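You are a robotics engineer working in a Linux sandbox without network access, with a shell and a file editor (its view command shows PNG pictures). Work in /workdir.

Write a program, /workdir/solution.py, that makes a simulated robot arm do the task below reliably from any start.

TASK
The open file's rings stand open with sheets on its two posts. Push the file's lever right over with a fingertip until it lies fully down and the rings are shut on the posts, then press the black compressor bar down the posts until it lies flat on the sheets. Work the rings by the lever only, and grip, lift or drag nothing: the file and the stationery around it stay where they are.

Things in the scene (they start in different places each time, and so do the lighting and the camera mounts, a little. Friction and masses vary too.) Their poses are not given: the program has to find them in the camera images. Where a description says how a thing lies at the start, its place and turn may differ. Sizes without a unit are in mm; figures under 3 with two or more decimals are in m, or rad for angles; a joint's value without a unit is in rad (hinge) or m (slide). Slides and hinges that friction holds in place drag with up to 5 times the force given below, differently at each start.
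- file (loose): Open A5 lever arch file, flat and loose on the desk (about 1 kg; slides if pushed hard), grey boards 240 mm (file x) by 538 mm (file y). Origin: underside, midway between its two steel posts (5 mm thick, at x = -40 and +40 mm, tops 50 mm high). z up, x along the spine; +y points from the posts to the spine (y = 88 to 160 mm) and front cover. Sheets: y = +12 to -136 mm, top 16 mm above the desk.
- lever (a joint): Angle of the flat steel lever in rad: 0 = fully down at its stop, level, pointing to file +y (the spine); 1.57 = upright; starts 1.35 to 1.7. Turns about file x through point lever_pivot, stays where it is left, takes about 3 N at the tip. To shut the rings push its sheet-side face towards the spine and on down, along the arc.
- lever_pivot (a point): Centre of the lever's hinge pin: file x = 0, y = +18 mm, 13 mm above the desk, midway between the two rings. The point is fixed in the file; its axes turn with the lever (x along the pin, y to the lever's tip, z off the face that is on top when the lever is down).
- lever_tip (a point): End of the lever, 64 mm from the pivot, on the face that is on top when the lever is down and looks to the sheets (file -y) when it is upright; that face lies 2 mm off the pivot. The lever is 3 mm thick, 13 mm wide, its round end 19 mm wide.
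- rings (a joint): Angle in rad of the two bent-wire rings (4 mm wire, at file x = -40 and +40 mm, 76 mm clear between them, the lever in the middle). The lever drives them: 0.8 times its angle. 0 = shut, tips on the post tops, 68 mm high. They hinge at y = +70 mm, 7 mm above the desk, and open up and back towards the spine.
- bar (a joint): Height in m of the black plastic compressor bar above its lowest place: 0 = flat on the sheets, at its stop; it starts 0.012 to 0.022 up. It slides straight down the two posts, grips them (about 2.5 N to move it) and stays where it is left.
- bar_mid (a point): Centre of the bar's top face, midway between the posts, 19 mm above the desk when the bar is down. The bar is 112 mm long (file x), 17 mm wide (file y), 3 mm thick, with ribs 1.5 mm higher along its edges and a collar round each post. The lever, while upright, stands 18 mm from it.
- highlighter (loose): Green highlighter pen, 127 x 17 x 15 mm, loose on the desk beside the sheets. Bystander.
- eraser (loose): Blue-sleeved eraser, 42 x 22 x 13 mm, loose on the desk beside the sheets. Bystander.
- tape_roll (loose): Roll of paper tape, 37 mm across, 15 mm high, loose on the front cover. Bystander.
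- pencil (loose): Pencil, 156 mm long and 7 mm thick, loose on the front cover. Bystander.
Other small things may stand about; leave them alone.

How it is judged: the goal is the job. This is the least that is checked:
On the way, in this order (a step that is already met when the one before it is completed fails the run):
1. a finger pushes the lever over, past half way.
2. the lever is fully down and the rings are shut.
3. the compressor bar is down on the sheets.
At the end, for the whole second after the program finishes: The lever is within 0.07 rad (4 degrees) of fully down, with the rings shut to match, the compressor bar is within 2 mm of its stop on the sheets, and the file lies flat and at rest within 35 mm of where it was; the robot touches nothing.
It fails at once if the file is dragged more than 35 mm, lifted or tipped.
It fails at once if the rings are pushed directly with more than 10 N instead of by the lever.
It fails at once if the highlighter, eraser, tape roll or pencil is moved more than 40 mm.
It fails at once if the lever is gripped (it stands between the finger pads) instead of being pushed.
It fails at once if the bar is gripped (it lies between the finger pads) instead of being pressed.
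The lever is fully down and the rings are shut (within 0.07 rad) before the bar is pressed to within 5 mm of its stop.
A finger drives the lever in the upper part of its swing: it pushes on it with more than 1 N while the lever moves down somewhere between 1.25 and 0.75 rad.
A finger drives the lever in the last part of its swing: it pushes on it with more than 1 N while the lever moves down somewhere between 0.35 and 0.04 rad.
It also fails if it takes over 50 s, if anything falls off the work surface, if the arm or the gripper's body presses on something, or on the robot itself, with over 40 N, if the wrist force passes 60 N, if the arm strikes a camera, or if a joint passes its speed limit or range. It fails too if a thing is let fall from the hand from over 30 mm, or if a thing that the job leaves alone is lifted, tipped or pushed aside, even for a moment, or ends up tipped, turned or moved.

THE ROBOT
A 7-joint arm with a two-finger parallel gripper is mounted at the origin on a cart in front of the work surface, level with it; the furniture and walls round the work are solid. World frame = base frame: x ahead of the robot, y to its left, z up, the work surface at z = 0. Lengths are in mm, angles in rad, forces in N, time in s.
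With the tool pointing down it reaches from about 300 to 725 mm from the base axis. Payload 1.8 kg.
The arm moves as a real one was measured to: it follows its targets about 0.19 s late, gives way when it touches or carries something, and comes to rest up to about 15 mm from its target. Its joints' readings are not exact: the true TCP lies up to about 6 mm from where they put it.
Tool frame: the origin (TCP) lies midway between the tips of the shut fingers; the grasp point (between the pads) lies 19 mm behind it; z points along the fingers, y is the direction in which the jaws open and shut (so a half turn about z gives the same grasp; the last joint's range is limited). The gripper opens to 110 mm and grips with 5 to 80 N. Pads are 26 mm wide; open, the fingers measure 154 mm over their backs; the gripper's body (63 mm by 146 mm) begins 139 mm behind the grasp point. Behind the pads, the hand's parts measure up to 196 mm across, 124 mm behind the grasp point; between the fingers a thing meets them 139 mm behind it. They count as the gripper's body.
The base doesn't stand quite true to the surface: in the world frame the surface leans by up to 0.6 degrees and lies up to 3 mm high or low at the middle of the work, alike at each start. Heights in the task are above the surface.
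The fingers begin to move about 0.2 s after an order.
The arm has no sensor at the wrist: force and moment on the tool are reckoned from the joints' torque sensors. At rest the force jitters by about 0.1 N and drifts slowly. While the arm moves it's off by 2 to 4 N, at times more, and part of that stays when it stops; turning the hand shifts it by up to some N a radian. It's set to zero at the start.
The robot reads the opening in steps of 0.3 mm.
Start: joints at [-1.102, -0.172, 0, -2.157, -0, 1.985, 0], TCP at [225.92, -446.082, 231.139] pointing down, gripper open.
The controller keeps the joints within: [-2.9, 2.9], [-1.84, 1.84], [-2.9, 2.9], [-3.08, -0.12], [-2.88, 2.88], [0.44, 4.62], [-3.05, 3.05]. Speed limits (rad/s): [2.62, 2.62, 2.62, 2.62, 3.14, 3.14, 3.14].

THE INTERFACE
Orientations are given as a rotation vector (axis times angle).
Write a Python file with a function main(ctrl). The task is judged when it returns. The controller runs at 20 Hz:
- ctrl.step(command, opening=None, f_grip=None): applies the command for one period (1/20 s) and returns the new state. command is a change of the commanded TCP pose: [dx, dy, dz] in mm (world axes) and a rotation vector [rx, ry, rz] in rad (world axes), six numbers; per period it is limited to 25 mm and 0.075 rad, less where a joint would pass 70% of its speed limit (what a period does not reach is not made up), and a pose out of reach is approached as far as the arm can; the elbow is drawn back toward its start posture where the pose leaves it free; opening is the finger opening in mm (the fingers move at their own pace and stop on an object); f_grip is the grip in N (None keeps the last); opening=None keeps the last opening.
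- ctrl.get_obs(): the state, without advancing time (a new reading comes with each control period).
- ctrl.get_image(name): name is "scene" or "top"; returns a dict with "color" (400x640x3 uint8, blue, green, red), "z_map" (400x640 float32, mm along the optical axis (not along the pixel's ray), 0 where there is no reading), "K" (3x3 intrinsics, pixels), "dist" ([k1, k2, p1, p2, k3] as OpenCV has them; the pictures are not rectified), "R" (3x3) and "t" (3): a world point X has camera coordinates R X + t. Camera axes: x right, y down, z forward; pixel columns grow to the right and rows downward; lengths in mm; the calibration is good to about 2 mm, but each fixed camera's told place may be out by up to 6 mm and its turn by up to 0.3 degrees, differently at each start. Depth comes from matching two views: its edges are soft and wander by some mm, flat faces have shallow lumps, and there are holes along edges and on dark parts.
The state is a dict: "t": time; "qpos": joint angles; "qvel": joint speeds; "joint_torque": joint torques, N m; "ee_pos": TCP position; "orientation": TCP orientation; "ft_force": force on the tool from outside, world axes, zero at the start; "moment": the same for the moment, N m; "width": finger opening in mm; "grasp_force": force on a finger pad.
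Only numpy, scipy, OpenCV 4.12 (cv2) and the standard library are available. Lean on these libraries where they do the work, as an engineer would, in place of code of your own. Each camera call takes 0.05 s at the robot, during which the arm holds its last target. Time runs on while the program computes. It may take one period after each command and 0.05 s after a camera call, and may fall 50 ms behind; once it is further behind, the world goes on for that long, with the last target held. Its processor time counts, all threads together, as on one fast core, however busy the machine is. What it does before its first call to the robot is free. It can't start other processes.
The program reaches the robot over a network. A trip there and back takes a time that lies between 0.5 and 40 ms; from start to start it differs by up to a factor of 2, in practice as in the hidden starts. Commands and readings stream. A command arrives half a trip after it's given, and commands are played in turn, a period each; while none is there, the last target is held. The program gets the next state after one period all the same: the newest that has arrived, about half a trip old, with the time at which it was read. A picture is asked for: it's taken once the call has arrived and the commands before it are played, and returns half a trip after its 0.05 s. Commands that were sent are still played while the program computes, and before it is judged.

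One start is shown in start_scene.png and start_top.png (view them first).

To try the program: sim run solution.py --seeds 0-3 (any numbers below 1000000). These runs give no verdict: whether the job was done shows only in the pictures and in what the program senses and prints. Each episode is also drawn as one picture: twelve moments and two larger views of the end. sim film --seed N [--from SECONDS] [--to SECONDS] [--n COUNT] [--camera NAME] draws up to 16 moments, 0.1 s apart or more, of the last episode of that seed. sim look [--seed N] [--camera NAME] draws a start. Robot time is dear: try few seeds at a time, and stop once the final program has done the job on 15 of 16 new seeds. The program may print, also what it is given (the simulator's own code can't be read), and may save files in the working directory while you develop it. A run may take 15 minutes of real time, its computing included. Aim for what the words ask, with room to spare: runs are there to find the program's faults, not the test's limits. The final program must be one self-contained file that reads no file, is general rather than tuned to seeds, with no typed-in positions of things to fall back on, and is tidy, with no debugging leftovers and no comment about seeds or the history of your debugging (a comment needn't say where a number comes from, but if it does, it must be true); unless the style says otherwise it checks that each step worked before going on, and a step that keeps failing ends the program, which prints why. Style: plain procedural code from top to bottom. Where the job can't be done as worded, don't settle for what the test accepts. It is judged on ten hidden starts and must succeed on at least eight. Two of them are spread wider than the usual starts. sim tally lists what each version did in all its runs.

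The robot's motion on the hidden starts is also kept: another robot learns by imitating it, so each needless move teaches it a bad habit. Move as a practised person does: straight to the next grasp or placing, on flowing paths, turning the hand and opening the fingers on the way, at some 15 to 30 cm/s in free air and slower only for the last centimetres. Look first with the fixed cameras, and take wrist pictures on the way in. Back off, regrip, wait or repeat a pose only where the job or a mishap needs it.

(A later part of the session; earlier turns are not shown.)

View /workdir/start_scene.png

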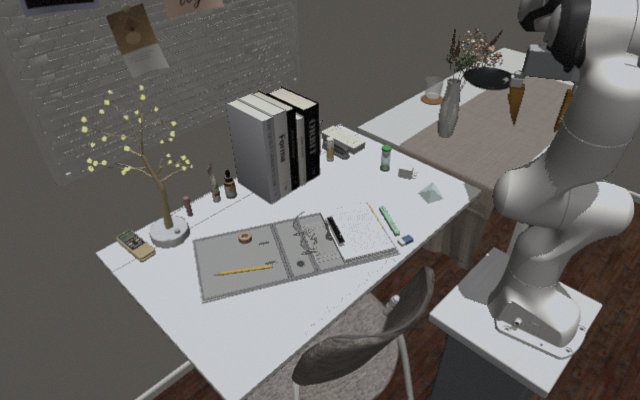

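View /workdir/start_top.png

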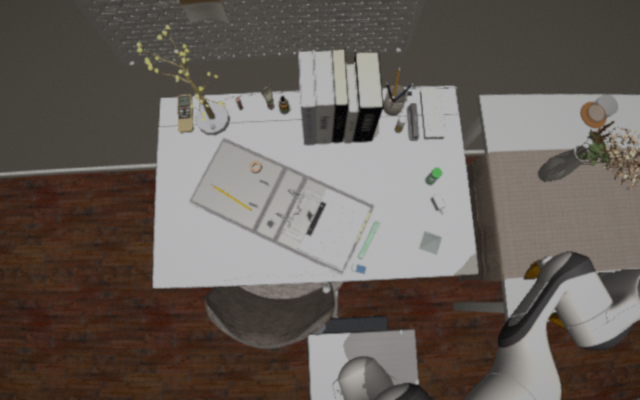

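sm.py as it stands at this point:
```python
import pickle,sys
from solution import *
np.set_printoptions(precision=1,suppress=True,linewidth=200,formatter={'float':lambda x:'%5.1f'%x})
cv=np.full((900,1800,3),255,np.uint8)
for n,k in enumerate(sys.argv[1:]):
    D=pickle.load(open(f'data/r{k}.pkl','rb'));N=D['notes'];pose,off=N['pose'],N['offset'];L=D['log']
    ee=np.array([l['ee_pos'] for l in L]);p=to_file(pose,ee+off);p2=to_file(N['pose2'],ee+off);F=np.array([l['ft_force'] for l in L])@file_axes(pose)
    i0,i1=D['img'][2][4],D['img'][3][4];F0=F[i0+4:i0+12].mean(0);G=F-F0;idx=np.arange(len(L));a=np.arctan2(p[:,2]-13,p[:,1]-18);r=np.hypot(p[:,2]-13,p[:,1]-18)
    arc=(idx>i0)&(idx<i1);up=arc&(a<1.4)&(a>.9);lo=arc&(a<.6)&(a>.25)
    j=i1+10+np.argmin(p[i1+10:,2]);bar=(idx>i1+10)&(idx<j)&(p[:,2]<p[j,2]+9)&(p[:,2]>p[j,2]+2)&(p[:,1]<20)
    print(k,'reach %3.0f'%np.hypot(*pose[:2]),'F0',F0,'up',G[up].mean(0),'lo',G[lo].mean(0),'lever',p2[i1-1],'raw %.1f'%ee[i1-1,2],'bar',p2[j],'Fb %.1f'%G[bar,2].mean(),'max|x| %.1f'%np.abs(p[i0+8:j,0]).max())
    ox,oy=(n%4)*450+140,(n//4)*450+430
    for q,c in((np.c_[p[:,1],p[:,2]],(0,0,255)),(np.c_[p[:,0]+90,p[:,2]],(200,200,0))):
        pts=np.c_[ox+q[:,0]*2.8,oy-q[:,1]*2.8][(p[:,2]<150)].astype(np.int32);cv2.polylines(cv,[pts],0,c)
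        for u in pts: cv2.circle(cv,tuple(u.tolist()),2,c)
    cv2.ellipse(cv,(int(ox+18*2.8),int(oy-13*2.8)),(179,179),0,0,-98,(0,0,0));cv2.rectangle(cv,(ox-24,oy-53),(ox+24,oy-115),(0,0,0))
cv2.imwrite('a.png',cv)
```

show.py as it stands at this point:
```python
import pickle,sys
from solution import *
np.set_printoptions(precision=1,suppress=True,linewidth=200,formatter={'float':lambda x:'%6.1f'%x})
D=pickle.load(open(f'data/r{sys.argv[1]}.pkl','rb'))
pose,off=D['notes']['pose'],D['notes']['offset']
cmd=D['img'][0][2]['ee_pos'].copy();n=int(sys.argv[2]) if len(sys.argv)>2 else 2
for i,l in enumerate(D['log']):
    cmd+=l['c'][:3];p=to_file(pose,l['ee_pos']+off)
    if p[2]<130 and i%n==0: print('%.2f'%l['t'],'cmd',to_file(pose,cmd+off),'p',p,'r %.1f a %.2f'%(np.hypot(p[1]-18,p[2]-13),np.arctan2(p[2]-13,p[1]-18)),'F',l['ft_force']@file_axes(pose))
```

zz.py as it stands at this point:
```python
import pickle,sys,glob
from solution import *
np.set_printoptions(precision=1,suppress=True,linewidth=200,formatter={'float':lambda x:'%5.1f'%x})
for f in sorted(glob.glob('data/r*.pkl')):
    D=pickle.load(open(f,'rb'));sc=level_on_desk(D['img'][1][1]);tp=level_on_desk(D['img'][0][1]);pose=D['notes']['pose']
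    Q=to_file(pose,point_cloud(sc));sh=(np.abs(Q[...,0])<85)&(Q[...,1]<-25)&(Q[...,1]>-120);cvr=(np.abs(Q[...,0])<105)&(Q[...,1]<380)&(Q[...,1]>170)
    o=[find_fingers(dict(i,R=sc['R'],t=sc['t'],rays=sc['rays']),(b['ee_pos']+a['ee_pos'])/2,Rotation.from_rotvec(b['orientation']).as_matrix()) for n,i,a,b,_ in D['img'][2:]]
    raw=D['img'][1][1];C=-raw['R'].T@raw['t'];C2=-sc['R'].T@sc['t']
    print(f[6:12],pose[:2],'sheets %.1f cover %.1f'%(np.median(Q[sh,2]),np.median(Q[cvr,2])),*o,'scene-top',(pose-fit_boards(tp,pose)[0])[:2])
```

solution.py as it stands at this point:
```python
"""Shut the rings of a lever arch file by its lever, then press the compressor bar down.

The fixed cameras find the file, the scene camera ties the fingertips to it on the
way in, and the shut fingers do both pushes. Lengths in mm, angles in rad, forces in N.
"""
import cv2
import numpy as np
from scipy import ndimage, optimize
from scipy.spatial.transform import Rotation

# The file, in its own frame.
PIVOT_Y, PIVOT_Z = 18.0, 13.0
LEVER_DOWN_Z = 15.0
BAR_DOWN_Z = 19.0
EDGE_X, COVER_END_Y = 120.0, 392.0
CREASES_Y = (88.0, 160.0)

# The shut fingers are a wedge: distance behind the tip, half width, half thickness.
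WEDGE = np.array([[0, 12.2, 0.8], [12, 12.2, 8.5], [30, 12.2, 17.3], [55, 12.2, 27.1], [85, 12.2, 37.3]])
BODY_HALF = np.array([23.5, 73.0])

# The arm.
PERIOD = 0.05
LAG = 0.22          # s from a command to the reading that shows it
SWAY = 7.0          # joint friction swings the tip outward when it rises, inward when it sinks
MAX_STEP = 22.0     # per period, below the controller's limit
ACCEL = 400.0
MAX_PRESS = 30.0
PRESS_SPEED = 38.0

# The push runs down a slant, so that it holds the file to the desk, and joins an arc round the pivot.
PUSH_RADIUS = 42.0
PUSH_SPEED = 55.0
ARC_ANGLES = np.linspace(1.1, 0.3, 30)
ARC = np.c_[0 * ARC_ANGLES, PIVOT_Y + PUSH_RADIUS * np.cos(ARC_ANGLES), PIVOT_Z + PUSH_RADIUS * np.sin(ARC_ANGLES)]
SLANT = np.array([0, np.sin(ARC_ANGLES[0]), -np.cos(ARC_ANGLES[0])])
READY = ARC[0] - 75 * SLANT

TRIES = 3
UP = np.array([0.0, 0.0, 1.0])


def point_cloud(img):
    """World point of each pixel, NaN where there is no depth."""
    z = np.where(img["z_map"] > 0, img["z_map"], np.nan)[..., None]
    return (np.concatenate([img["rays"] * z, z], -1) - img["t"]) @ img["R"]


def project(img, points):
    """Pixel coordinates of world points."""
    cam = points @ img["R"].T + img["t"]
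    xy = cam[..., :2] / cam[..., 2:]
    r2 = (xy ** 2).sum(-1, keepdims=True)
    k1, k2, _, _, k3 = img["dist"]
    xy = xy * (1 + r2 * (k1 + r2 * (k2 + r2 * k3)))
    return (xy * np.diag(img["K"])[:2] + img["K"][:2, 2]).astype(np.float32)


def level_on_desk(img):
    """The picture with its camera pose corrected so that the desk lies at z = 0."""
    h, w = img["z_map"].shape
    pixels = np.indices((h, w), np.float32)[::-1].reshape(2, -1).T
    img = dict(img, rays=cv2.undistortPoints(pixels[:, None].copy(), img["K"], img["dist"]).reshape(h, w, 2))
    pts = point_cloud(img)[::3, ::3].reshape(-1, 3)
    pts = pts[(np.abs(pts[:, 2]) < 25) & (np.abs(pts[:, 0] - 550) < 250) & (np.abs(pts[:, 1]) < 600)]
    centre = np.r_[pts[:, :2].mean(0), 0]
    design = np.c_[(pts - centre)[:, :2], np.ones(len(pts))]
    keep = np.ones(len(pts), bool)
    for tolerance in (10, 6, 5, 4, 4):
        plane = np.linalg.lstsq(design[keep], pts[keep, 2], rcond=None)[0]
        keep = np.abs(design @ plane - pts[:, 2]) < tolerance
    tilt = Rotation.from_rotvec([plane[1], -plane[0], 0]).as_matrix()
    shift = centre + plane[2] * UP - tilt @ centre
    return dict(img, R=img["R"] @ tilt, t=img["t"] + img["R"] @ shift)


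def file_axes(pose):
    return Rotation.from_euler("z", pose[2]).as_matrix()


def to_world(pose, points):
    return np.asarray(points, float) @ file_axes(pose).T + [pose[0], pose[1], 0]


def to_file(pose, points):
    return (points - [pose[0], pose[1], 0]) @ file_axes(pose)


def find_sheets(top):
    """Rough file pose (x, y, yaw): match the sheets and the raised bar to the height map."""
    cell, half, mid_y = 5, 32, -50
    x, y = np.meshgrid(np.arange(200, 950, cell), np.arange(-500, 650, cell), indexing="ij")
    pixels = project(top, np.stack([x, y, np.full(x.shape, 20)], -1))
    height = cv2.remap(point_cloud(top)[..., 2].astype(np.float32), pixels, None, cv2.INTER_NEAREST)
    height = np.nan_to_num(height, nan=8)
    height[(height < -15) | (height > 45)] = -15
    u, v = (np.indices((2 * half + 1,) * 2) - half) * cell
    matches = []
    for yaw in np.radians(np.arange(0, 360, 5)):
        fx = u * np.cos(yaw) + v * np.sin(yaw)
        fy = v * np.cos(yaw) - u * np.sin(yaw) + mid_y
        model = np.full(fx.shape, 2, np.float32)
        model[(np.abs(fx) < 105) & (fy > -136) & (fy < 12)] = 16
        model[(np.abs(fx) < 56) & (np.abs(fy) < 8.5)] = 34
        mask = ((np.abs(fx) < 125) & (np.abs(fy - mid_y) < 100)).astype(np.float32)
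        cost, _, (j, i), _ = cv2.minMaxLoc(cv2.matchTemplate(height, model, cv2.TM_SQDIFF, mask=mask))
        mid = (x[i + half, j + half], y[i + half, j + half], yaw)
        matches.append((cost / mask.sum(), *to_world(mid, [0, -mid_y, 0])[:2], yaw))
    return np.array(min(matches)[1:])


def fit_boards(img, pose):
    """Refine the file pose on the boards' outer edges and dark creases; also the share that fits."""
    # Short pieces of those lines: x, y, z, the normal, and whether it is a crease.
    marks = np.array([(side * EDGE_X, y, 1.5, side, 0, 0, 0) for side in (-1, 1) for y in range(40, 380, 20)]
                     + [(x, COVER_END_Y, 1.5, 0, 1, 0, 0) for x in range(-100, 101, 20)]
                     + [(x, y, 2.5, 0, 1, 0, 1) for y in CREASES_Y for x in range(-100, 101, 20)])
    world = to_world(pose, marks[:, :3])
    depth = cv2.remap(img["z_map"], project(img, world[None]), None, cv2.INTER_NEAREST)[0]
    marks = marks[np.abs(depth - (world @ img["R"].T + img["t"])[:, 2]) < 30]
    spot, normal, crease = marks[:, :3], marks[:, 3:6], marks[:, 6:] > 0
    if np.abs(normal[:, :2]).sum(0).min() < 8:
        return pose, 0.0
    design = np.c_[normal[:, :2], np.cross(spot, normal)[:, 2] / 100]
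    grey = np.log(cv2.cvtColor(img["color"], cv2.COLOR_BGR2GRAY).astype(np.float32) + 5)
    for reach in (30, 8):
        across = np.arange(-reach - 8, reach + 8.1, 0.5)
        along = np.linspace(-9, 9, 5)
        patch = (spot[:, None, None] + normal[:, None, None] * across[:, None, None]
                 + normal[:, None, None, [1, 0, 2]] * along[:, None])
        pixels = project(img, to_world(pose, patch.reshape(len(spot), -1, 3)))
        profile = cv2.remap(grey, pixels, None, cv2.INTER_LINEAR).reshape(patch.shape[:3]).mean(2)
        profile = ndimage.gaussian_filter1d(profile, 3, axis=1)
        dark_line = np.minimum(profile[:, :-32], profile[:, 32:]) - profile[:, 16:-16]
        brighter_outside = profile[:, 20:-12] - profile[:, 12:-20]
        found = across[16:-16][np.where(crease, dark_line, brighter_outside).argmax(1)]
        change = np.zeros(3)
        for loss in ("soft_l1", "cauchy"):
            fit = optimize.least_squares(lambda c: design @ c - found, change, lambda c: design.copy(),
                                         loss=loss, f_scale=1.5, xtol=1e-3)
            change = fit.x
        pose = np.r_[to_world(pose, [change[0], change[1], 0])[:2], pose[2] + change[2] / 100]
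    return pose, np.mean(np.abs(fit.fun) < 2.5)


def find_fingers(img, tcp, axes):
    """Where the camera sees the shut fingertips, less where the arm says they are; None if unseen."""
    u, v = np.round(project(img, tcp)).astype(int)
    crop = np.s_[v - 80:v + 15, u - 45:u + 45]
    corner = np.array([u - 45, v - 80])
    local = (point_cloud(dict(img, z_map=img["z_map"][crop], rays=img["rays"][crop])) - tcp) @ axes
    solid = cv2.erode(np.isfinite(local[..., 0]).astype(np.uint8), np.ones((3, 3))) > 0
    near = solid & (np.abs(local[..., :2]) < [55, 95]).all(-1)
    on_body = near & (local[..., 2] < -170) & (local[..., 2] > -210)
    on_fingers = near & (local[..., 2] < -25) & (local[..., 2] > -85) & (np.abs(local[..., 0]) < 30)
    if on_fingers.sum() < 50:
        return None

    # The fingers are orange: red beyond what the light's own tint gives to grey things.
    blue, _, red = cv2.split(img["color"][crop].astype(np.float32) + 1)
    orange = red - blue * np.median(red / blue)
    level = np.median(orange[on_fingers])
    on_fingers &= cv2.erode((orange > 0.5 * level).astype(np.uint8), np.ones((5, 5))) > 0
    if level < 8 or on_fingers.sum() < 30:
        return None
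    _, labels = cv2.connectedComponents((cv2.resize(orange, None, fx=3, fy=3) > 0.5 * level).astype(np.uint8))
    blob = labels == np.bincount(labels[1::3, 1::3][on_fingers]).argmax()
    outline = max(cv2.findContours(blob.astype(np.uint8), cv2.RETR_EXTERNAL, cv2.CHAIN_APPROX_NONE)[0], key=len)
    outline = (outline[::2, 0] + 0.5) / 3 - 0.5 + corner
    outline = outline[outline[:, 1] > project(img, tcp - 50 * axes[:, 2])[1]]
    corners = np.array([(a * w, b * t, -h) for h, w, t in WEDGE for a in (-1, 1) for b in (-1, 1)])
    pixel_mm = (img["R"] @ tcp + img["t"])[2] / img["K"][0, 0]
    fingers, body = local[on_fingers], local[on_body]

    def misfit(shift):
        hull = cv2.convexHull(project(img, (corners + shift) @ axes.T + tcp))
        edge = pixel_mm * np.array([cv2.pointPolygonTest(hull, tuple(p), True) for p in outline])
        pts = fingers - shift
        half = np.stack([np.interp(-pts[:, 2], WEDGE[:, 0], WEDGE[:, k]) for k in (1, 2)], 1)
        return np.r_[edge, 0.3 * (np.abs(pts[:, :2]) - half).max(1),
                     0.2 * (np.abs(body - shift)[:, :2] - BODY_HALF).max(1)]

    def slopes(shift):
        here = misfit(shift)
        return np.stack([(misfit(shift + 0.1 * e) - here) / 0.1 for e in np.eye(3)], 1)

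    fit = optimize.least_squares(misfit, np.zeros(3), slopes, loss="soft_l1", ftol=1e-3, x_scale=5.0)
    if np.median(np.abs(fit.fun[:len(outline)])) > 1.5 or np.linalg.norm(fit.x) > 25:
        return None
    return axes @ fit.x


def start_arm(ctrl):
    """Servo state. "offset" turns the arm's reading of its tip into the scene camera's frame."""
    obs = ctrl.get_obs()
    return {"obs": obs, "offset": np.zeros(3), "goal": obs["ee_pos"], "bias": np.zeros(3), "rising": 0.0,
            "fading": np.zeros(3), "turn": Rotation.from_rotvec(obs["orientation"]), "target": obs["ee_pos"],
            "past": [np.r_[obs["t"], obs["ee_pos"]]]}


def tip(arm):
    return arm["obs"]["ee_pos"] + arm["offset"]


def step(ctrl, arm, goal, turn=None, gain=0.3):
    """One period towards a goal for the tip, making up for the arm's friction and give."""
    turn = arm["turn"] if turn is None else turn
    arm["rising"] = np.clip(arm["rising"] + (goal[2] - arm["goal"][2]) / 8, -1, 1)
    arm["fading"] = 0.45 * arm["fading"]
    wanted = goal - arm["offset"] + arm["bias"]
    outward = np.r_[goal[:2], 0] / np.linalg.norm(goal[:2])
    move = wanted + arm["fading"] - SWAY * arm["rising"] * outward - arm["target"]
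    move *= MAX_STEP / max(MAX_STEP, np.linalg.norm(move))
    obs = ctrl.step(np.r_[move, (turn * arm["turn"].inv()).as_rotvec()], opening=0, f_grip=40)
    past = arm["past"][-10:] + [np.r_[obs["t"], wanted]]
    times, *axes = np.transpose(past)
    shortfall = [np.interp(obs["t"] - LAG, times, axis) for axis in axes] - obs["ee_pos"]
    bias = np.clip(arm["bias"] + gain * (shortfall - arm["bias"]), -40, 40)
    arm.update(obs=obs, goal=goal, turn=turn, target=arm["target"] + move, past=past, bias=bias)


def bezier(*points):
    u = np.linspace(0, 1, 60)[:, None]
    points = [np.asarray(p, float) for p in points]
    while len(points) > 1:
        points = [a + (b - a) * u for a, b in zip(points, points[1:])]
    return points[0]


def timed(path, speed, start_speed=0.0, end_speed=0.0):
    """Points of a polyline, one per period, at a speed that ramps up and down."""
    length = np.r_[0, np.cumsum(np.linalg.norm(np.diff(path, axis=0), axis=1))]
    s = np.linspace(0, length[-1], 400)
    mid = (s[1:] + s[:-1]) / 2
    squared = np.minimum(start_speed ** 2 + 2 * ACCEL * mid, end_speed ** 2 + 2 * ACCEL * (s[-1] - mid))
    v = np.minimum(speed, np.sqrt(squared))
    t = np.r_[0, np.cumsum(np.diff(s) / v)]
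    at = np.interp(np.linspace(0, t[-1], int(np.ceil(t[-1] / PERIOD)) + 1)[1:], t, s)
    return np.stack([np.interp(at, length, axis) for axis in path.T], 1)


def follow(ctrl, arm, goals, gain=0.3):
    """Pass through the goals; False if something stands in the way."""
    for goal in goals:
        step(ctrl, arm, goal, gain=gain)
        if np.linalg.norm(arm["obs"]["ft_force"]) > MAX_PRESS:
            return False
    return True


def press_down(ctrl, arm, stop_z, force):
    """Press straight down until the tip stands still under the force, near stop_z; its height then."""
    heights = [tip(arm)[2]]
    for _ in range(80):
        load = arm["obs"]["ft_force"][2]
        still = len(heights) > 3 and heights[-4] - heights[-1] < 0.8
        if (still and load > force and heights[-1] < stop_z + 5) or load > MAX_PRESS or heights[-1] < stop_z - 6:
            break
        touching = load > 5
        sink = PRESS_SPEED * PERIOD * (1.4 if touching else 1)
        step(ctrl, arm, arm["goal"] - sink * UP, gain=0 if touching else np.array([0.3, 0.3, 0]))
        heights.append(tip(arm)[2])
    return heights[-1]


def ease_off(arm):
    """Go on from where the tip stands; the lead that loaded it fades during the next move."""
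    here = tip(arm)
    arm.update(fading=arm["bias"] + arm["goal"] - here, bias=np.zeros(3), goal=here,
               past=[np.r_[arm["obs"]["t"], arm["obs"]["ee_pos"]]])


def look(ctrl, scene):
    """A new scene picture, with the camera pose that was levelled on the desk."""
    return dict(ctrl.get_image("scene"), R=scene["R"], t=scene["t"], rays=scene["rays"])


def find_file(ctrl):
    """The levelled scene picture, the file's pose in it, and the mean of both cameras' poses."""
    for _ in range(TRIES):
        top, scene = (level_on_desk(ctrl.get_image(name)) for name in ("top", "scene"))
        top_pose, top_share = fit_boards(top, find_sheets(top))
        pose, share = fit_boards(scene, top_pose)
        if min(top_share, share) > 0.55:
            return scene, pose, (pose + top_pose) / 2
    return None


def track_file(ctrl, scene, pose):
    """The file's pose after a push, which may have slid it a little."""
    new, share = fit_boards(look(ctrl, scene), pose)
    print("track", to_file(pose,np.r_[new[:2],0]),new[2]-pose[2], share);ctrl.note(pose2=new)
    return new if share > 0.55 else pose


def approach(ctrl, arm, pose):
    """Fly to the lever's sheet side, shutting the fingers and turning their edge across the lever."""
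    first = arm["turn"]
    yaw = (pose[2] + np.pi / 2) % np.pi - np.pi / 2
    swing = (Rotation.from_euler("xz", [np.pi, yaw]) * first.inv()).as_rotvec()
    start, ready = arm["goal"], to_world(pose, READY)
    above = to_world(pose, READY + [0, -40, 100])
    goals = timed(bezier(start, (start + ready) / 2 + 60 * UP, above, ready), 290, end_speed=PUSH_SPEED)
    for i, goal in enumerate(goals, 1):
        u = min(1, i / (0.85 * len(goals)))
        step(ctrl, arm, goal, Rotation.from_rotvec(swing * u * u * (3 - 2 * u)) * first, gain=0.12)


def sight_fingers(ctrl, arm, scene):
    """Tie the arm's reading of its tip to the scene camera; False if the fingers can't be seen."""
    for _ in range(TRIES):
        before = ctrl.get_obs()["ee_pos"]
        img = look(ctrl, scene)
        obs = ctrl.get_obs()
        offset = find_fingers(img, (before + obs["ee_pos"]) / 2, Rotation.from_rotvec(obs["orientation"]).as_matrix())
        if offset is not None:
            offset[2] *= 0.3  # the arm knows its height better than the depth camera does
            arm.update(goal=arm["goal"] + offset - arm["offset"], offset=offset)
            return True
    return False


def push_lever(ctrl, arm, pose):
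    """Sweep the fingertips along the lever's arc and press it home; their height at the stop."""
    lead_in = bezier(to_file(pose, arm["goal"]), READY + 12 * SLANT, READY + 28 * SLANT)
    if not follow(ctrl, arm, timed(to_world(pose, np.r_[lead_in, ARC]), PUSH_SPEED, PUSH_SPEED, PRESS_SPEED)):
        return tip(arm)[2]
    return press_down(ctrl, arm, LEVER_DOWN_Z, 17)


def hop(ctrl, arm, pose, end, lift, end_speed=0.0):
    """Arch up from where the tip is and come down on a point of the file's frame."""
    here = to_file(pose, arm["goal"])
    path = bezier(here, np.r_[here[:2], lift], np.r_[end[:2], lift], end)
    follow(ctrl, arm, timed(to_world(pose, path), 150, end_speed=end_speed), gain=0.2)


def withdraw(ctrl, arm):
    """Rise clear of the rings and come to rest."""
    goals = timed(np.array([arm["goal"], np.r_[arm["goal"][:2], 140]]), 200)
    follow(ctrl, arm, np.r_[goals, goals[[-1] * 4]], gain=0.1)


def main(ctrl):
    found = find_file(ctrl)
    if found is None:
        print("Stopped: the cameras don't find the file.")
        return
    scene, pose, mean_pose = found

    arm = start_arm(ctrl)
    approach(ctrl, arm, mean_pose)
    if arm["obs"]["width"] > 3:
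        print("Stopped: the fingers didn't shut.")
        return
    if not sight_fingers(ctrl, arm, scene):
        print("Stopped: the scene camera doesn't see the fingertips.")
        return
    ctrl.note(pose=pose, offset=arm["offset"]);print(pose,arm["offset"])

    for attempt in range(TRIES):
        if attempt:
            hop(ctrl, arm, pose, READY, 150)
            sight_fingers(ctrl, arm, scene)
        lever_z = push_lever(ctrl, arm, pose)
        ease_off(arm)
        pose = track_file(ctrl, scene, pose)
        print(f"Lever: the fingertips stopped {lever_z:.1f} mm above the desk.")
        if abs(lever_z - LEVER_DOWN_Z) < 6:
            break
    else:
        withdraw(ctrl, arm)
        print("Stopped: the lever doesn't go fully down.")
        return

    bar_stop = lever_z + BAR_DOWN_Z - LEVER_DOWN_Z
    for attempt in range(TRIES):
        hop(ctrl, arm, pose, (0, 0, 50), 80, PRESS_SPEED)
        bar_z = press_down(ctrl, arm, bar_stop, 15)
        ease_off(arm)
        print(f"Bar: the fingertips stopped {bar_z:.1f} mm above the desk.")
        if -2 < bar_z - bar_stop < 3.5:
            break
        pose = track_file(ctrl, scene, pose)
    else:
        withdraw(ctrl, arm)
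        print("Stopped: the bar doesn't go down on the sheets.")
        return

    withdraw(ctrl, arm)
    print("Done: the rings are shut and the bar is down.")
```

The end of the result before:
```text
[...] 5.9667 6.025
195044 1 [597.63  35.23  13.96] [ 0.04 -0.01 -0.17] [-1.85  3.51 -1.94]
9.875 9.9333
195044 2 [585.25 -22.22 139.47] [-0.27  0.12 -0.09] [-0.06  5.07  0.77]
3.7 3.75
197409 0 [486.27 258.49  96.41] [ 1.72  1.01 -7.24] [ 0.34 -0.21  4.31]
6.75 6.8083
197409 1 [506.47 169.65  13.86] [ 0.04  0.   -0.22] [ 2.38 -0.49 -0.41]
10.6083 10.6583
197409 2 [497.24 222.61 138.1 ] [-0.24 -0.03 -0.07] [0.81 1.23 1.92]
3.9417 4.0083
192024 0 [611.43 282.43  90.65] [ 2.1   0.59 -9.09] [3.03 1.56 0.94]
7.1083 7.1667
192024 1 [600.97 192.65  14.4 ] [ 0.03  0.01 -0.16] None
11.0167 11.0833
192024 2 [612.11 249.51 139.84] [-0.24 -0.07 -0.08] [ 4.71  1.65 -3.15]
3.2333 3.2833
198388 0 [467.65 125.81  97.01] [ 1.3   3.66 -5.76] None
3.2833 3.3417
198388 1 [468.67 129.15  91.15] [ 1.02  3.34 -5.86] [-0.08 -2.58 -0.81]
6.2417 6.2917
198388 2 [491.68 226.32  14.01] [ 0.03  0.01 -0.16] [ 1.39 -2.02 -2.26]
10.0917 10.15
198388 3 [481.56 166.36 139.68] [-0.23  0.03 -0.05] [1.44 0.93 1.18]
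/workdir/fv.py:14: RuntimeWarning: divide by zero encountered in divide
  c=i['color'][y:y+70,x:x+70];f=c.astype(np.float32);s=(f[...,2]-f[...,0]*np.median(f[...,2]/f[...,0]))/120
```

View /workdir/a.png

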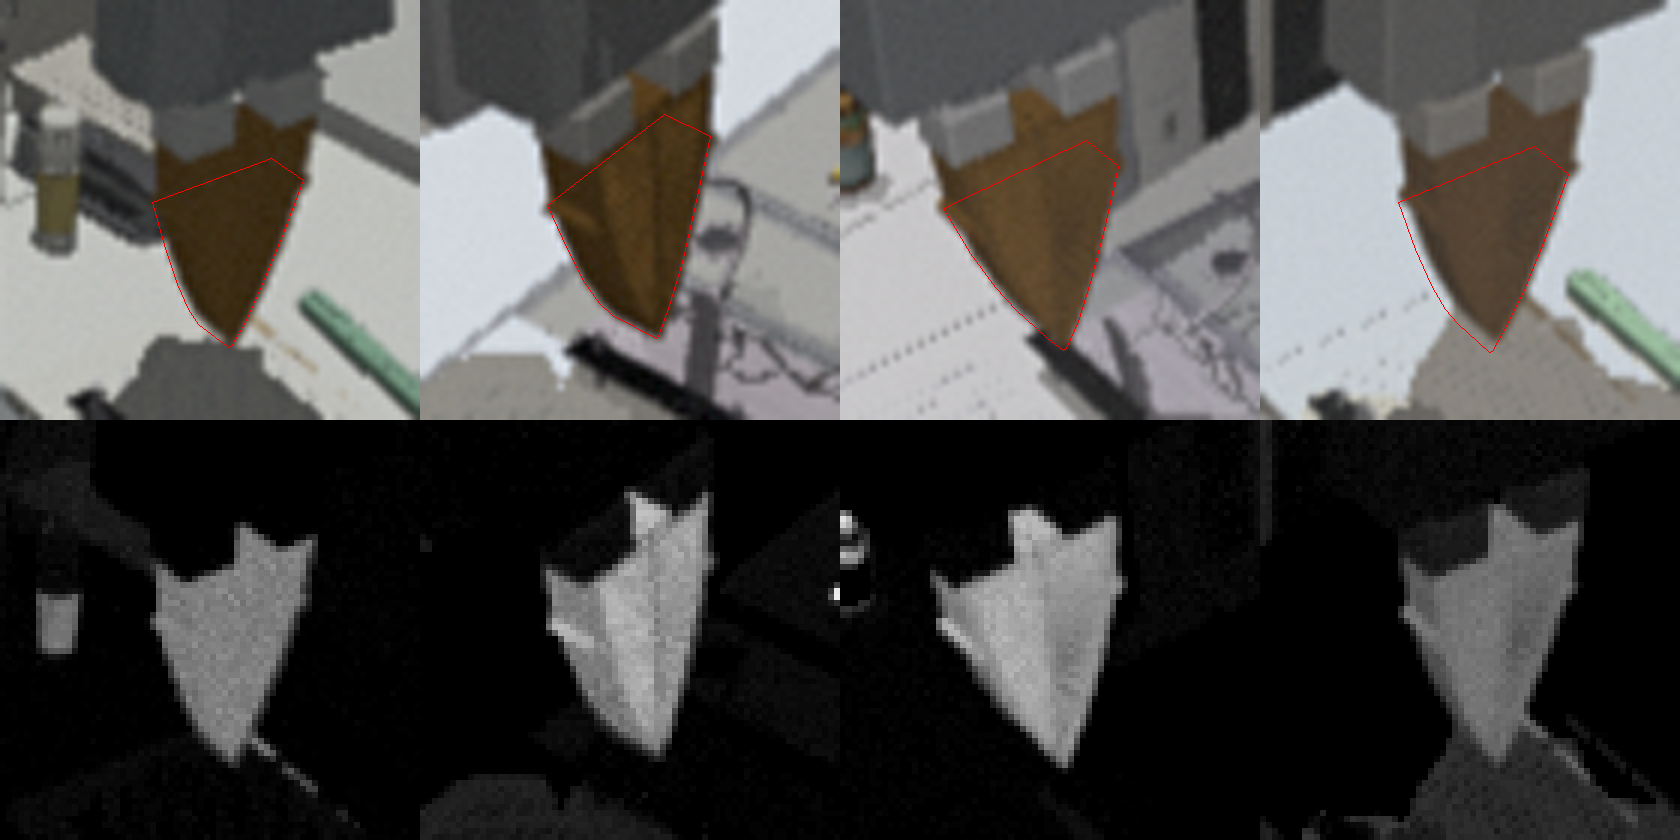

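```bash
cd /workdir; python3 - <<'E'
s=open('solution.py').read()
a=s.index('def find_fingers');b=s.index('def start_arm')
s=s[:a]+'''def find_fingers(img, tcp, axes):
    """Where the camera sees the shut fingertips, less where the arm says they are; None if unseen."""
    u, v = np.round(project(img, tcp)).astype(int)
    left, upper = max(u - 45, 0), max(v - 80, 0)
    crop = np.s_[upper:v + 15, left:u + 45]
    local = (point_cloud(dict(img, z_map=img["z_map"][crop], rays=img["rays"][crop])) - tcp) @ axes
    solid = ndimage.binary_erosion(np.isfinite(local[..., 0]), np.ones((3, 3)))
    near = solid & (np.abs(local[..., :2]) < [55, 95]).all(-1)
    on_fingers = near & (local[..., 2] < -25) & (local[..., 2] > -85) & (np.abs(local[..., 0]) < 30)
    on_fingers = ndimage.binary_erosion(on_fingers, border_value=1)
    if on_fingers.sum() < 30:
        return None
    fingers, body = local[on_fingers], local[near & (local[..., 2] < -170) & (local[..., 2] > -210)]

    # The fingers are orange: red beyond what the light's own tint gives to grey things.
    blue, _, red = cv2.split(img["color"][crop].astype(np.float32) + 1)
    orange = red - blue * np.median(red / blue)
    orange = np.minimum(orange, np.median(orange[on_fingers]))

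    # Fit the wedge's outline to the edge of the orange, and its faces and the body's to the depth.
    corners = np.array([(a * w, b * t, -h) for h, w, t in WEDGE for a in (-1, 1) for b in (-1, 1)])
    shift = np.zeros(3)
    for reach in (8, 3):
        pixels = project(img, (corners + shift) @ axes.T + tcp)
        hull = cv2.convexHull(pixels, returnPoints=False)[:, 0]
        spots, normals = [], []
        for i, j in zip(hull, np.roll(hull, -1)):
            du, dv = pixels[j] - pixels[i]
            length = np.hypot(du, dv)
            if min(corners[i, 2], corners[j, 2]) > -WEDGE[-1, 0]:
                for share in np.arange(0.35, length, 0.7) / length:
                    spots.append(corners[i] + share * (corners[j] - corners[i]))
                    normals.append([dv / length, -du / length])
        spots, normals = np.array(spots), np.array(normals)
        across = np.arange(-reach, reach + 0.1, 0.2)
        probes = project(img, (spots + shift) @ axes.T + tcp)[:, None] + normals[:, None] * across[:, None]
        profile = cv2.remap(orange, (probes - [left, upper]).astype(np.float32), None, cv2.INTER_LINEAR)
        edge = probes[np.arange(len(spots)), ndimage.gaussian_filter1d(profile, 4, axis=1, order=1).argmin(1)]

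        def misfit(trial):
            outline = ((project(img, (spots + trial) @ axes.T + tcp) - edge) * normals).sum(1)
            pts = fingers - trial
            half = np.stack([np.interp(-pts[:, 2], WEDGE[:, 0], WEDGE[:, k]) for k in (1, 2)], 1)
            return np.r_[2.4 * outline, 0.3 * (np.abs(pts[:, :2]) - half).max(1),
                         0.2 * (np.abs(body - trial)[:, :2] - BODY_HALF).max(1)]

        fit = optimize.least_squares(misfit, shift, loss="soft_l1", ftol=1e-3, x_scale=5.0)
        shift = fit.x
    if np.median(np.abs(fit.fun[:len(spots)])) > 1.5 or np.linalg.norm(shift) > 25:
        return None
    return axes @ shift


'''+s[b:]
s=s.replace('''    return (xy * np.diag(img["K"])[:2] + img["K"][:2, 2]).astype(np.float32)
''','''    return xy * np.diag(img["K"])[:2] + img["K"][:2, 2]


def sample(picture, pixels, interpolation=cv2.INTER_LINEAR):
    return cv2.remap(picture.astype(np.float32), pixels.astype(np.float32), None, interpolation)
''')
s=s.replace('cv2.remap(point_cloud(top)[..., 2].astype(np.float32), pixels, None, cv2.INTER_NEAREST)','sample(point_cloud(top)[..., 2], pixels, cv2.INTER_NEAREST)')
s=s.replace('cv2.remap(img["z_map"], project(img, world[None]), None, cv2.INTER_NEAREST)','sample(img["z_map"], project(img, world[None]), cv2.INTER_NEAREST)')
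s=s.replace('cv2.remap(grey, pixels, None, cv2.INTER_LINEAR)','sample(grey, pixels)')
s=s.replace('cv2.remap(orange, (probes - [left, upper]).astype(np.float32), None, cv2.INTER_LINEAR)','sample(orange, probes - [left, upper])')
s=s.replace('cv2.convexHull(pixels,','cv2.convexHull(pixels.astype(np.float32),')
s=s.replace('''        offset = find_fingers(img, (before + obs["ee_pos"]) / 2, Rotation.from_rotvec(obs["orientation"]).as_matrix())''','''        tcp = before + 0.2 * (obs["ee_pos"] - before)  # the picture is taken early in the call
        offset = find_fingers(img, tcp, Rotation.from_rotvec(obs["orientation"]).as_matrix())''')
a=s.index('# The push runs');b=s.index('TRIES = 3')
s=s[:a]+'''# The lever push in the file's frame, as Bezier points. It comes in on a downward slant and closes in
# on the pivot, so that the fingertips' friction holds the file to the desk and doesn't drag it.
READY = np.array([0.0, -28.0, 84.0])
LEAD_IN = np.array([[0.0, -17.0, 78.0], [0.0, -4.0, 71.0]])
SWEEP = np.array([LEAD_IN[-1], [0.0, 34.0, 54.0], [0.0, 52.0, 48.0], [0.0, 52.0, 22.0]])
PUSH_SPEED = 55.0

'''+s[b:]
a=s.index('    lead_in = bezier(');b=s.index('        return tip(arm)[2]')
s=s[:a]+'''    path = np.r_[bezier(to_file(pose, arm["goal"]), *LEAD_IN), bezier(*SWEEP)[1:]]
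    if not follow(ctrl, arm, timed(to_world(pose, path), PUSH_SPEED, PUSH_SPEED, PRESS_SPEED)):
'''+s[b:]
open('solution.py','w').write(s)
E
sed -i "s/(b\['ee_pos'\]+a\['ee_pos'\])\/2/(.2*b['ee_pos']+.8*a['ee_pos'])/" zz.py; python3 zz.py
python3 -c "
from solution import *
import pickle,time
for p in bezier(*SWEEP)[::5]: print(p[1:].round(1),round(np.hypot(p[1]-18,p[2]-13),1),round(np.arctan2(p[2]-13,p[1]-18),2))
D=pickle.load(open('data/r198388.pkl','rb'));sc=level_on_desk(D['img'][1][1]);n,i,a,b,_=D['img'][2]
for k in range(3):
  t=time.process_time();find_fingers(dict(i,R=sc['R'],t=sc['t'],rays=sc['rays']),a['ee_pos'],Rotation.from_rotvec(b['orientation']).as_matrix());print(time.process_time()-t)
rng=np.random.default_rng(0)
import glob
for f in sorted(glob.glob('data/r*.pkl')):
  D=pickle.load(open(f,'rb'));sc=level_on_desk(D['img'][1][1]);n,i,a,b,_=D['img'][2];im=dict(i,R=sc['R'],t=sc['t'],rays=sc['rays']);ax=Rotation.from_rotvec(b['orientation']).as_matrix()
  o=find_fingers(im,a['ee_pos'],ax);E=[]
  for k in range(25):
    d=rng.normal(size=3);d*=17/np.linalg.norm(d);q=find_fingers(im,a['ee_pos']+o+d,ax);E.append(np.nan if q is None else np.linalg.norm(q+d))
  print(f,'unseen',np.isnan(E).sum(),'worst',np.nanmax(E).round(1))
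"; sim tally
```

```text
191071 [518.8 234.9] sheets 15.2 cover 2.4 [ -6.3  -3.4  -1.6] [ -5.3  -4.5  -3.0] [ -4.9  -3.7  -0.8] scene-top [ -1.6  -7.4]
192024 [614.4 255.3] sheets 14.6 cover 2.7 [  3.6   1.6  -3.3] [  3.8   1.1  -3.9] [  4.7   1.8  -4.4] scene-top [  6.0   3.2]
192856 [624.9 347.5] sheets 15.7 cover 1.8 [  0.3   0.9  -6.2] [ -1.2   2.5  -4.3] [ -0.0   2.7  -4.3] scene-top [  6.0  -5.1]
192974 [499.8 174.0] sheets 16.1 cover 2.1 [ -5.4  -3.5  -3.0] [ -5.7  -1.9   0.0] [ -4.6  -3.1  -2.5] scene-top [  5.8  -3.0]
195044 [585.5 -19.6] sheets 16.1 cover 2.6 [ -0.9   5.1   0.8] [ -1.8   3.4  -3.3] [ -0.1   4.8  -0.8] scene-top [  1.7   6.9]
195273 [575.7 139.3] sheets 14.8 cover 1.4 [ -3.6  -1.0  -3.2] [ -3.4  -1.2  -1.8] [ -2.7  -0.4  -3.6] scene-top [ -2.1  -4.8]
196213 [611.0 266.6] sheets 15.1 cover 1.8 [-10.0  -1.8  -6.3] [-10.3  -1.8  -5.5] [ -9.3  -1.4  -5.6] scene-top [-11.3  -0.9]
197299 [477.2  79.4] sheets 13.8 cover 2.2 [ -4.6   7.0   1.0] [ -4.4   6.5  -0.5] [ -3.8   7.1   0.3] scene-top [ -5.9   5.0]
197409 [497.5 229.3] sheets 15.8 cover 2.2 [  0.9   0.1   0.4] [  2.6  -0.5  -2.7] [  0.9   1.4  -0.2] scene-top [  5.1   0.4]
198388 [480.8 165.1] sheets 14.3 cover 1.1 [  0.0   0.2   0.3] [  0.5  -0.1  -1.6] [  1.4  -2.2  -3.9] [  1.4   0.8  -2.1] scene-top [  4.8   1.2]
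199489 [489.4 246.3] sheets 15.4 cover 2.4 [ -3.5   1.4  -3.9] [ -2.8   1.0  -4.4] [ -3.9   3.2  -2.9] scene-top [  0.8  -1.2]
[-4. 71.] 62.0 1.93
[ 5.2 66.9] 55.4 1.8
[13.6 63.2] 50.3 1.66
[21.1 59.7] 46.8 1.5
[27.8 56.3] 44.4 1.35
[33.7 53. ] 42.9 1.2
[38.7 49.5] 42.0 1.05
[42.9 45.9] 41.3 0.92
[46.3 41.9] 40.5 0.8
[48.9 37.5] 39.5 0.67
[50.7 32.6] 38.2 0.54
[51.8 27. ] 36.5 0.39
0.008077396000000014
0.006382274999999993
0.006115123999999916
data/r191071.pkl unseen 0 worst 0.2
data/r192024.pkl unseen 0 worst 0.3
data/r192856.pkl unseen 0 worst 0.2
data/r192974.pkl unseen 0 worst 0.9
data/r195044.pkl unseen 1 worst 0.6
data/r195273.pkl unseen 2 worst 0.4
data/r196213.pkl unseen 0 worst 0.9
data/r197299.pkl unseen 0 worst 0.9
data/r197409.pkl unseen 0 worst 0.8
data/r198388.pkl unseen 0 worst 1.8
data/r199489.pkl unseen 0 worst 0.4
version 1, cap.py: 4 runs, on seeds 0-3; peak wrist force 0 N, highest fall 0 mm, largest shift of a thing to be left alone 0 mm
version 2, e1.py: 1 runs, on seeds 2; peak wrist force 1 N, highest fall 0 mm, largest shift of a thing to be left alone 0 mm
version 3, dev.py: 1 runs, on seeds 2; peak wrist force 25 N, highest fall 0 mm, largest shift of a thing to be left alone 1 mm
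version 4, dev.py: 4 runs, on seeds 0-1,3,10; peak wrist force 21 N, highest fall 0 mm, largest shift of a thing to be left alone 2 mm
version 5, dev.py: 8 runs, on seeds 0,5-6,8,10-12,15; peak wrist force 24 N, highest fall 0 mm, largest shift of a thing to be left alone 10 mm
version 6, dev.py: 4 runs, on seeds 3,5-6,8; peak wrist force 24 N, highest fall 0 mm, largest shift of a thing to be left alone 5 mm
The program as it stands hasn't run.
```

```bash
cd /workdir; python3 - <<'E'
s=open('solution.py').read()
s=s.replace('''    swing = (Rotation.from_euler("xz", [np.pi, yaw]) * first.inv()).as_rotvec()
''','''    lean = Rotation.from_rotvec(-LEAN * file_axes(pose)[:, 0])
    swing = (lean * Rotation.from_euler("xz", [np.pi, yaw]) * first.inv()).as_rotvec()
''')
a=s.index('# The lever push in');b=s.index('READY = ')
s=s[:a]+'''# The lever push, as Bezier points in the file's frame. The hand leans towards the spine and the path
# closes in on the pivot, so that the push holds the file to the desk and doesn't drag it.
LEAN = 0.3
'''+s[b:]
open('solution.py','w').write(s)
E
cat solution.py wrap.txt > dev.py; sim run dev.py --seeds 1,5,8,16,17,18 | tee out.txt; python3 sm.py $(awk '/ log /{print $2}' out.txt); python3 show.py 197409 2 | sed -n 5,32p
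```

View /workdir/a.png

```text
seed 1: ran (12.36 s, 0.22 s of it while the program computed)
  peaks (forces smoothed over 0.04 s; joint_speed as a share of its limit): {'wrist_N': 23.03, 'joint_speed': 0.28}
  printed:
    [624.59 347.99   2.75] [-0.44  1.89 -1.08]
    track [-0.36 -0.46  0.  ] -0.00041253396669205245 0.9454545454545454
    Lever: the fingertips stopped 14.2 mm above the desk.
    Bar: the fingertips stopped 19.8 mm above the desk.
    Done: the rings are shut and the bar is down.
    log 192856
seed 5: ran (11.71 s, 0.24 s of it while the program computed)
  peaks (forces smoothed over 0.04 s; joint_speed as a share of its limit): {'wrist_N': 21.88, 'joint_speed': 0.24}
  printed:
    [497.53 229.34   3.27] [0.43 2.05 0.11]
    track [-0.04  0.15  0.  ] -0.00036776346115274805 0.9387755102040817
    Lever: the fingertips stopped 13.9 mm above the desk.
    Bar: the fingertips stopped 19.5 mm above the desk.
    Done: the rings are shut and the bar is down.
    log 197409
seed 8: ran (11.14 s, 0.23 s of it while the program computed)
  peaks (forces smoothed over 0.04 s; joint_speed as a share of its limit): {'wrist_N': 21.06, 'joint_speed': 0.32}
  printed:
    [480.85 165.05   6.12] [-0.32 -1.12  0.03]
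    track [ 0.25 -0.01  0.  ] 0.00017722814697940237 0.9206349206349206
    Lever: the fingertips stopped 14.5 mm above the desk.
    Bar: the fingertips stopped 19.4 mm above the desk.
    Done: the rings are shut and the bar is down.
    log 198388
seed 16: ran (11.77 s, 0.23 s of it while the program computed)
  peaks (forces smoothed over 0.04 s; joint_speed as a share of its limit): {'wrist_N': 23.38, 'joint_speed': 0.23}
  printed:
    [558.23 185.74   3.36] [-1.19  5.41 -0.73]
    track [-0.68 -0.53  0.  ] -0.0019242412284330435 0.84
    Lever: the fingertips stopped 13.3 mm above the desk.
    Bar: the fingertips stopped 18.4 mm above the desk.
    Done: the rings are shut and the bar is down.
    log 194519
seed 17: ran (11.33 s, 0.22 s of it while the program computed)
  peaks (forces smoothed over 0.04 s; joint_speed as a share of its limit): {'wrist_N': 19.61, 'joint_speed': 0.23}
  printed:
    [582.36 148.63   3.21] [ 1.37  6.17 -0.25]
    track [-1.01 -0.04  0.  ] -0.0030792627064712974 0.8979591836734694
    Lever: the fingertips stopped 13.9 mm above the desk.
    Bar: the fingertips stopped 19.2 mm above the desk.
    Done: the rings are shut and the bar is down.
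    log 193420
seed 18: ran (11.07 s, 0.23 s of it while the program computed)
  peaks (forces smoothed over 0.04 s; joint_speed as a share of its limit): {'wrist_N': 21.19, 'joint_speed': 0.29}
  printed:
    [576.84  95.26   0.17] [-4.43 -2.25 -0.03]
    track [0.17 0.22 0.  ] 0.0004748155602326276 0.921875
    Lever: the fingertips stopped 14.9 mm above the desk.
    Bar: the fingertips stopped 20.3 mm above the desk.
    Done: the rings are shut and the bar is down.
    log 194199
seed 1 drawn, picture: /workdir/pics/film_28_1.png
seed 5 drawn, picture: /workdir/pics/film_28_5.png
seed 8 drawn, picture: /workdir/pics/film_28_8.png
seed 16 drawn, picture: /workdir/pics/film_28_16.png
seed 17 drawn, picture: /workdir/pics/film_28_17.png
seed 18 drawn, picture: /workdir/pics/film_28_18.png
6 run
192856 reach 715 F0 [ -0.5  -3.4   0.0] up [  0.7  -1.4   3.5] lo [ -0.4  -0.9   4.2] lever [ -0.2  59.5  14.2] raw 15.3 bar [ -2.3  -0.1  19.4] Fb 7.6 max|x| 9.1
197409 reach 548 F0 [  1.9   5.5   0.5] up [ -1.7  -1.7   2.4] lo [ -1.1   0.3   5.1] lever [ -1.5  55.2  13.9] raw 13.8 bar [ -1.3   1.3  19.4] Fb 2.6 max|x| 4.2
198388 reach 508 F0 [  6.0   2.3   0.7] up [ -0.2  -0.8   4.6] lo [ -1.9  -1.2   6.8] lever [ -0.4  53.0  14.5] raw 14.5 bar [ -0.4   1.0  19.0] Fb 9.0 max|x| 6.3
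194519 reach 588 F0 [ -3.2  -2.2  -0.6] up [ -0.5  -1.5   5.6] lo [  0.2  -0.7   5.8] lever [ -0.4  55.7  13.3] raw 14.1 bar [ -0.2   1.1  18.1] Fb 10.5 max|x| 5.2
193420 reach 601 F0 [  0.4   1.2   1.1] up [  2.5  -1.8   3.4] lo [  2.1  -0.8   6.1] lever [ -1.6  55.0  13.9] raw 14.2 bar [  1.3   2.1  19.0] Fb 7.3 max|x| 6.3
194199 reach 585 F0 [ -0.7  -5.5   1.8] up [  0.2  -0.7   3.1] lo [  0.0  -1.9   3.8] lever [  1.2  54.7  14.9] raw 15.0 bar [  0.0   1.3  20.2] Fb 5.3 max|x| 8.0
4.05 cmd [  -5.8  -16.3   77.4] p [   2.1  -23.3   80.3] r 78.9 a 2.12 F [   1.3    5.6    1.1]
4.15 cmd [  -5.6  -12.1   74.9] p [  -0.4  -18.9   80.3] r 76.7 a 2.07 F [   1.4    5.7   -0.0]
4.25 cmd [  -5.2   -7.6   71.5] p [  -1.7  -14.4   79.8] r 74.3 a 2.02 F [   2.0    5.4    0.1]
4.35 cmd [  -4.5   -3.0   68.2] p [  -2.5  -10.1   78.5] r 71.2 a 1.98 F [   1.8    4.8    0.9]
4.45 cmd [  -3.8    1.8   65.0] p [  -2.7   -5.8   76.0] r 67.3 a 1.93 F [   1.0    4.4    1.9]
4.55 cmd [  -3.1    6.8   62.0] p [  -2.8   -1.1   72.9] r 62.9 a 1.88 F [   1.1    5.5    1.1]
4.65 cmd [  -2.4   11.6   59.3] p [  -3.0    4.0   69.5] r 58.2 a 1.81 F [   0.6    5.1    1.0]
4.75 cmd [  -1.6   16.4   56.9] p [  -2.6    9.4   66.0] r 53.7 a 1.73 F [   0.8    5.1    0.4]
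4.85 cmd [  -1.1   20.9   54.7] p [  -2.1   14.5   63.1] r 50.2 a 1.64 F [   1.0    3.4    3.1]
4.95 cmd [  -0.5   25.9   52.0] p [  -2.6   16.7   62.7] r 49.7 a 1.60 F [   3.2    2.7    3.7]
5.05 cmd [   0.2   32.1   48.2] p [  -2.4   18.8   62.0] r 49.0 a 1.55 F [   2.2    1.4    5.0]
5.15 cmd [   0.7   38.3   43.8] p [  -2.2   22.9   60.8] r 48.1 a 1.47 F [   1.1    1.7    5.1]
5.25 cmd [   1.2   43.5   39.0] p [  -2.1   29.1   58.4] r 46.7 a 1.33 F [   0.7    2.6    5.0]
5.35 cmd [   1.7   47.5   33.8] p [  -2.0   35.8   54.5] r 45.1 a 1.17 F [   0.2    3.8    3.3]
5.45 cmd [   2.2   50.3   28.5] p [  -1.8   41.8   49.6] r 43.6 a 0.99 F [  -0.3    4.4    1.6]
5.55 cmd [   2.6   51.8   23.2] p [  -1.5   46.2   44.0] r 42.0 a 0.83 F [  -0.2    5.1    2.8]
5.65 cmd [   2.9   52.7   17.8] p [  -1.2   48.5   39.2] r 40.1 a 0.71 F [   1.2    5.9    3.7]
5.75 cmd [   3.2   53.2   12.4] p [  -1.2   50.1   34.8] r 38.8 a 0.60 F [   0.2    5.9    5.2]
5.85 cmd [   3.3   53.3    7.5] p [  -1.2   51.9   30.4] r 38.1 a 0.47 F [   1.2    6.9    6.3]
5.95 cmd [   3.5   53.1    2.2] p [  -1.2   53.8   25.6] r 38.0 a 0.34 F [   0.8    5.0    5.6]
6.05 cmd [   3.5   53.1   -3.1] p [  -1.2   55.0   20.5] r 37.8 a 0.20 F [  -0.6    5.2    5.0]
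6.15 cmd [   3.9   52.1   -6.9] p [  -1.2   55.7   15.2] r 37.7 a 0.06 F [   1.0    5.8    6.2]
6.25 cmd [   4.1   51.3  -12.2] p [  -1.8   55.5   14.3] r 37.5 a 0.03 F [   5.7    7.4   14.2]
6.35 cmd [   4.1   51.3  -17.5] p [  -1.5   55.4   14.1] r 37.4 a 0.03 F [   4.6    8.4   15.2]
6.45 cmd [   4.1   51.3  -22.9] p [  -1.5   55.4   13.9] r 37.4 a 0.02 F [   5.1    8.2   17.9]
6.61 cmd [  -3.9   53.8    8.9] p [  -1.7   55.5   13.8] r 37.5 a 0.02 F [   6.3    8.0   20.1]
6.71 cmd [  -0.5   54.9   20.8] p [  -2.6   55.5   15.3] r 37.6 a 0.06 F [   3.1    6.4    5.4]
6.81 cmd [   6.0   55.1   31.4] p [  -3.9   55.3   16.3] r 37.5 a 0.09 F [   0.3    6.0    0.7]
```

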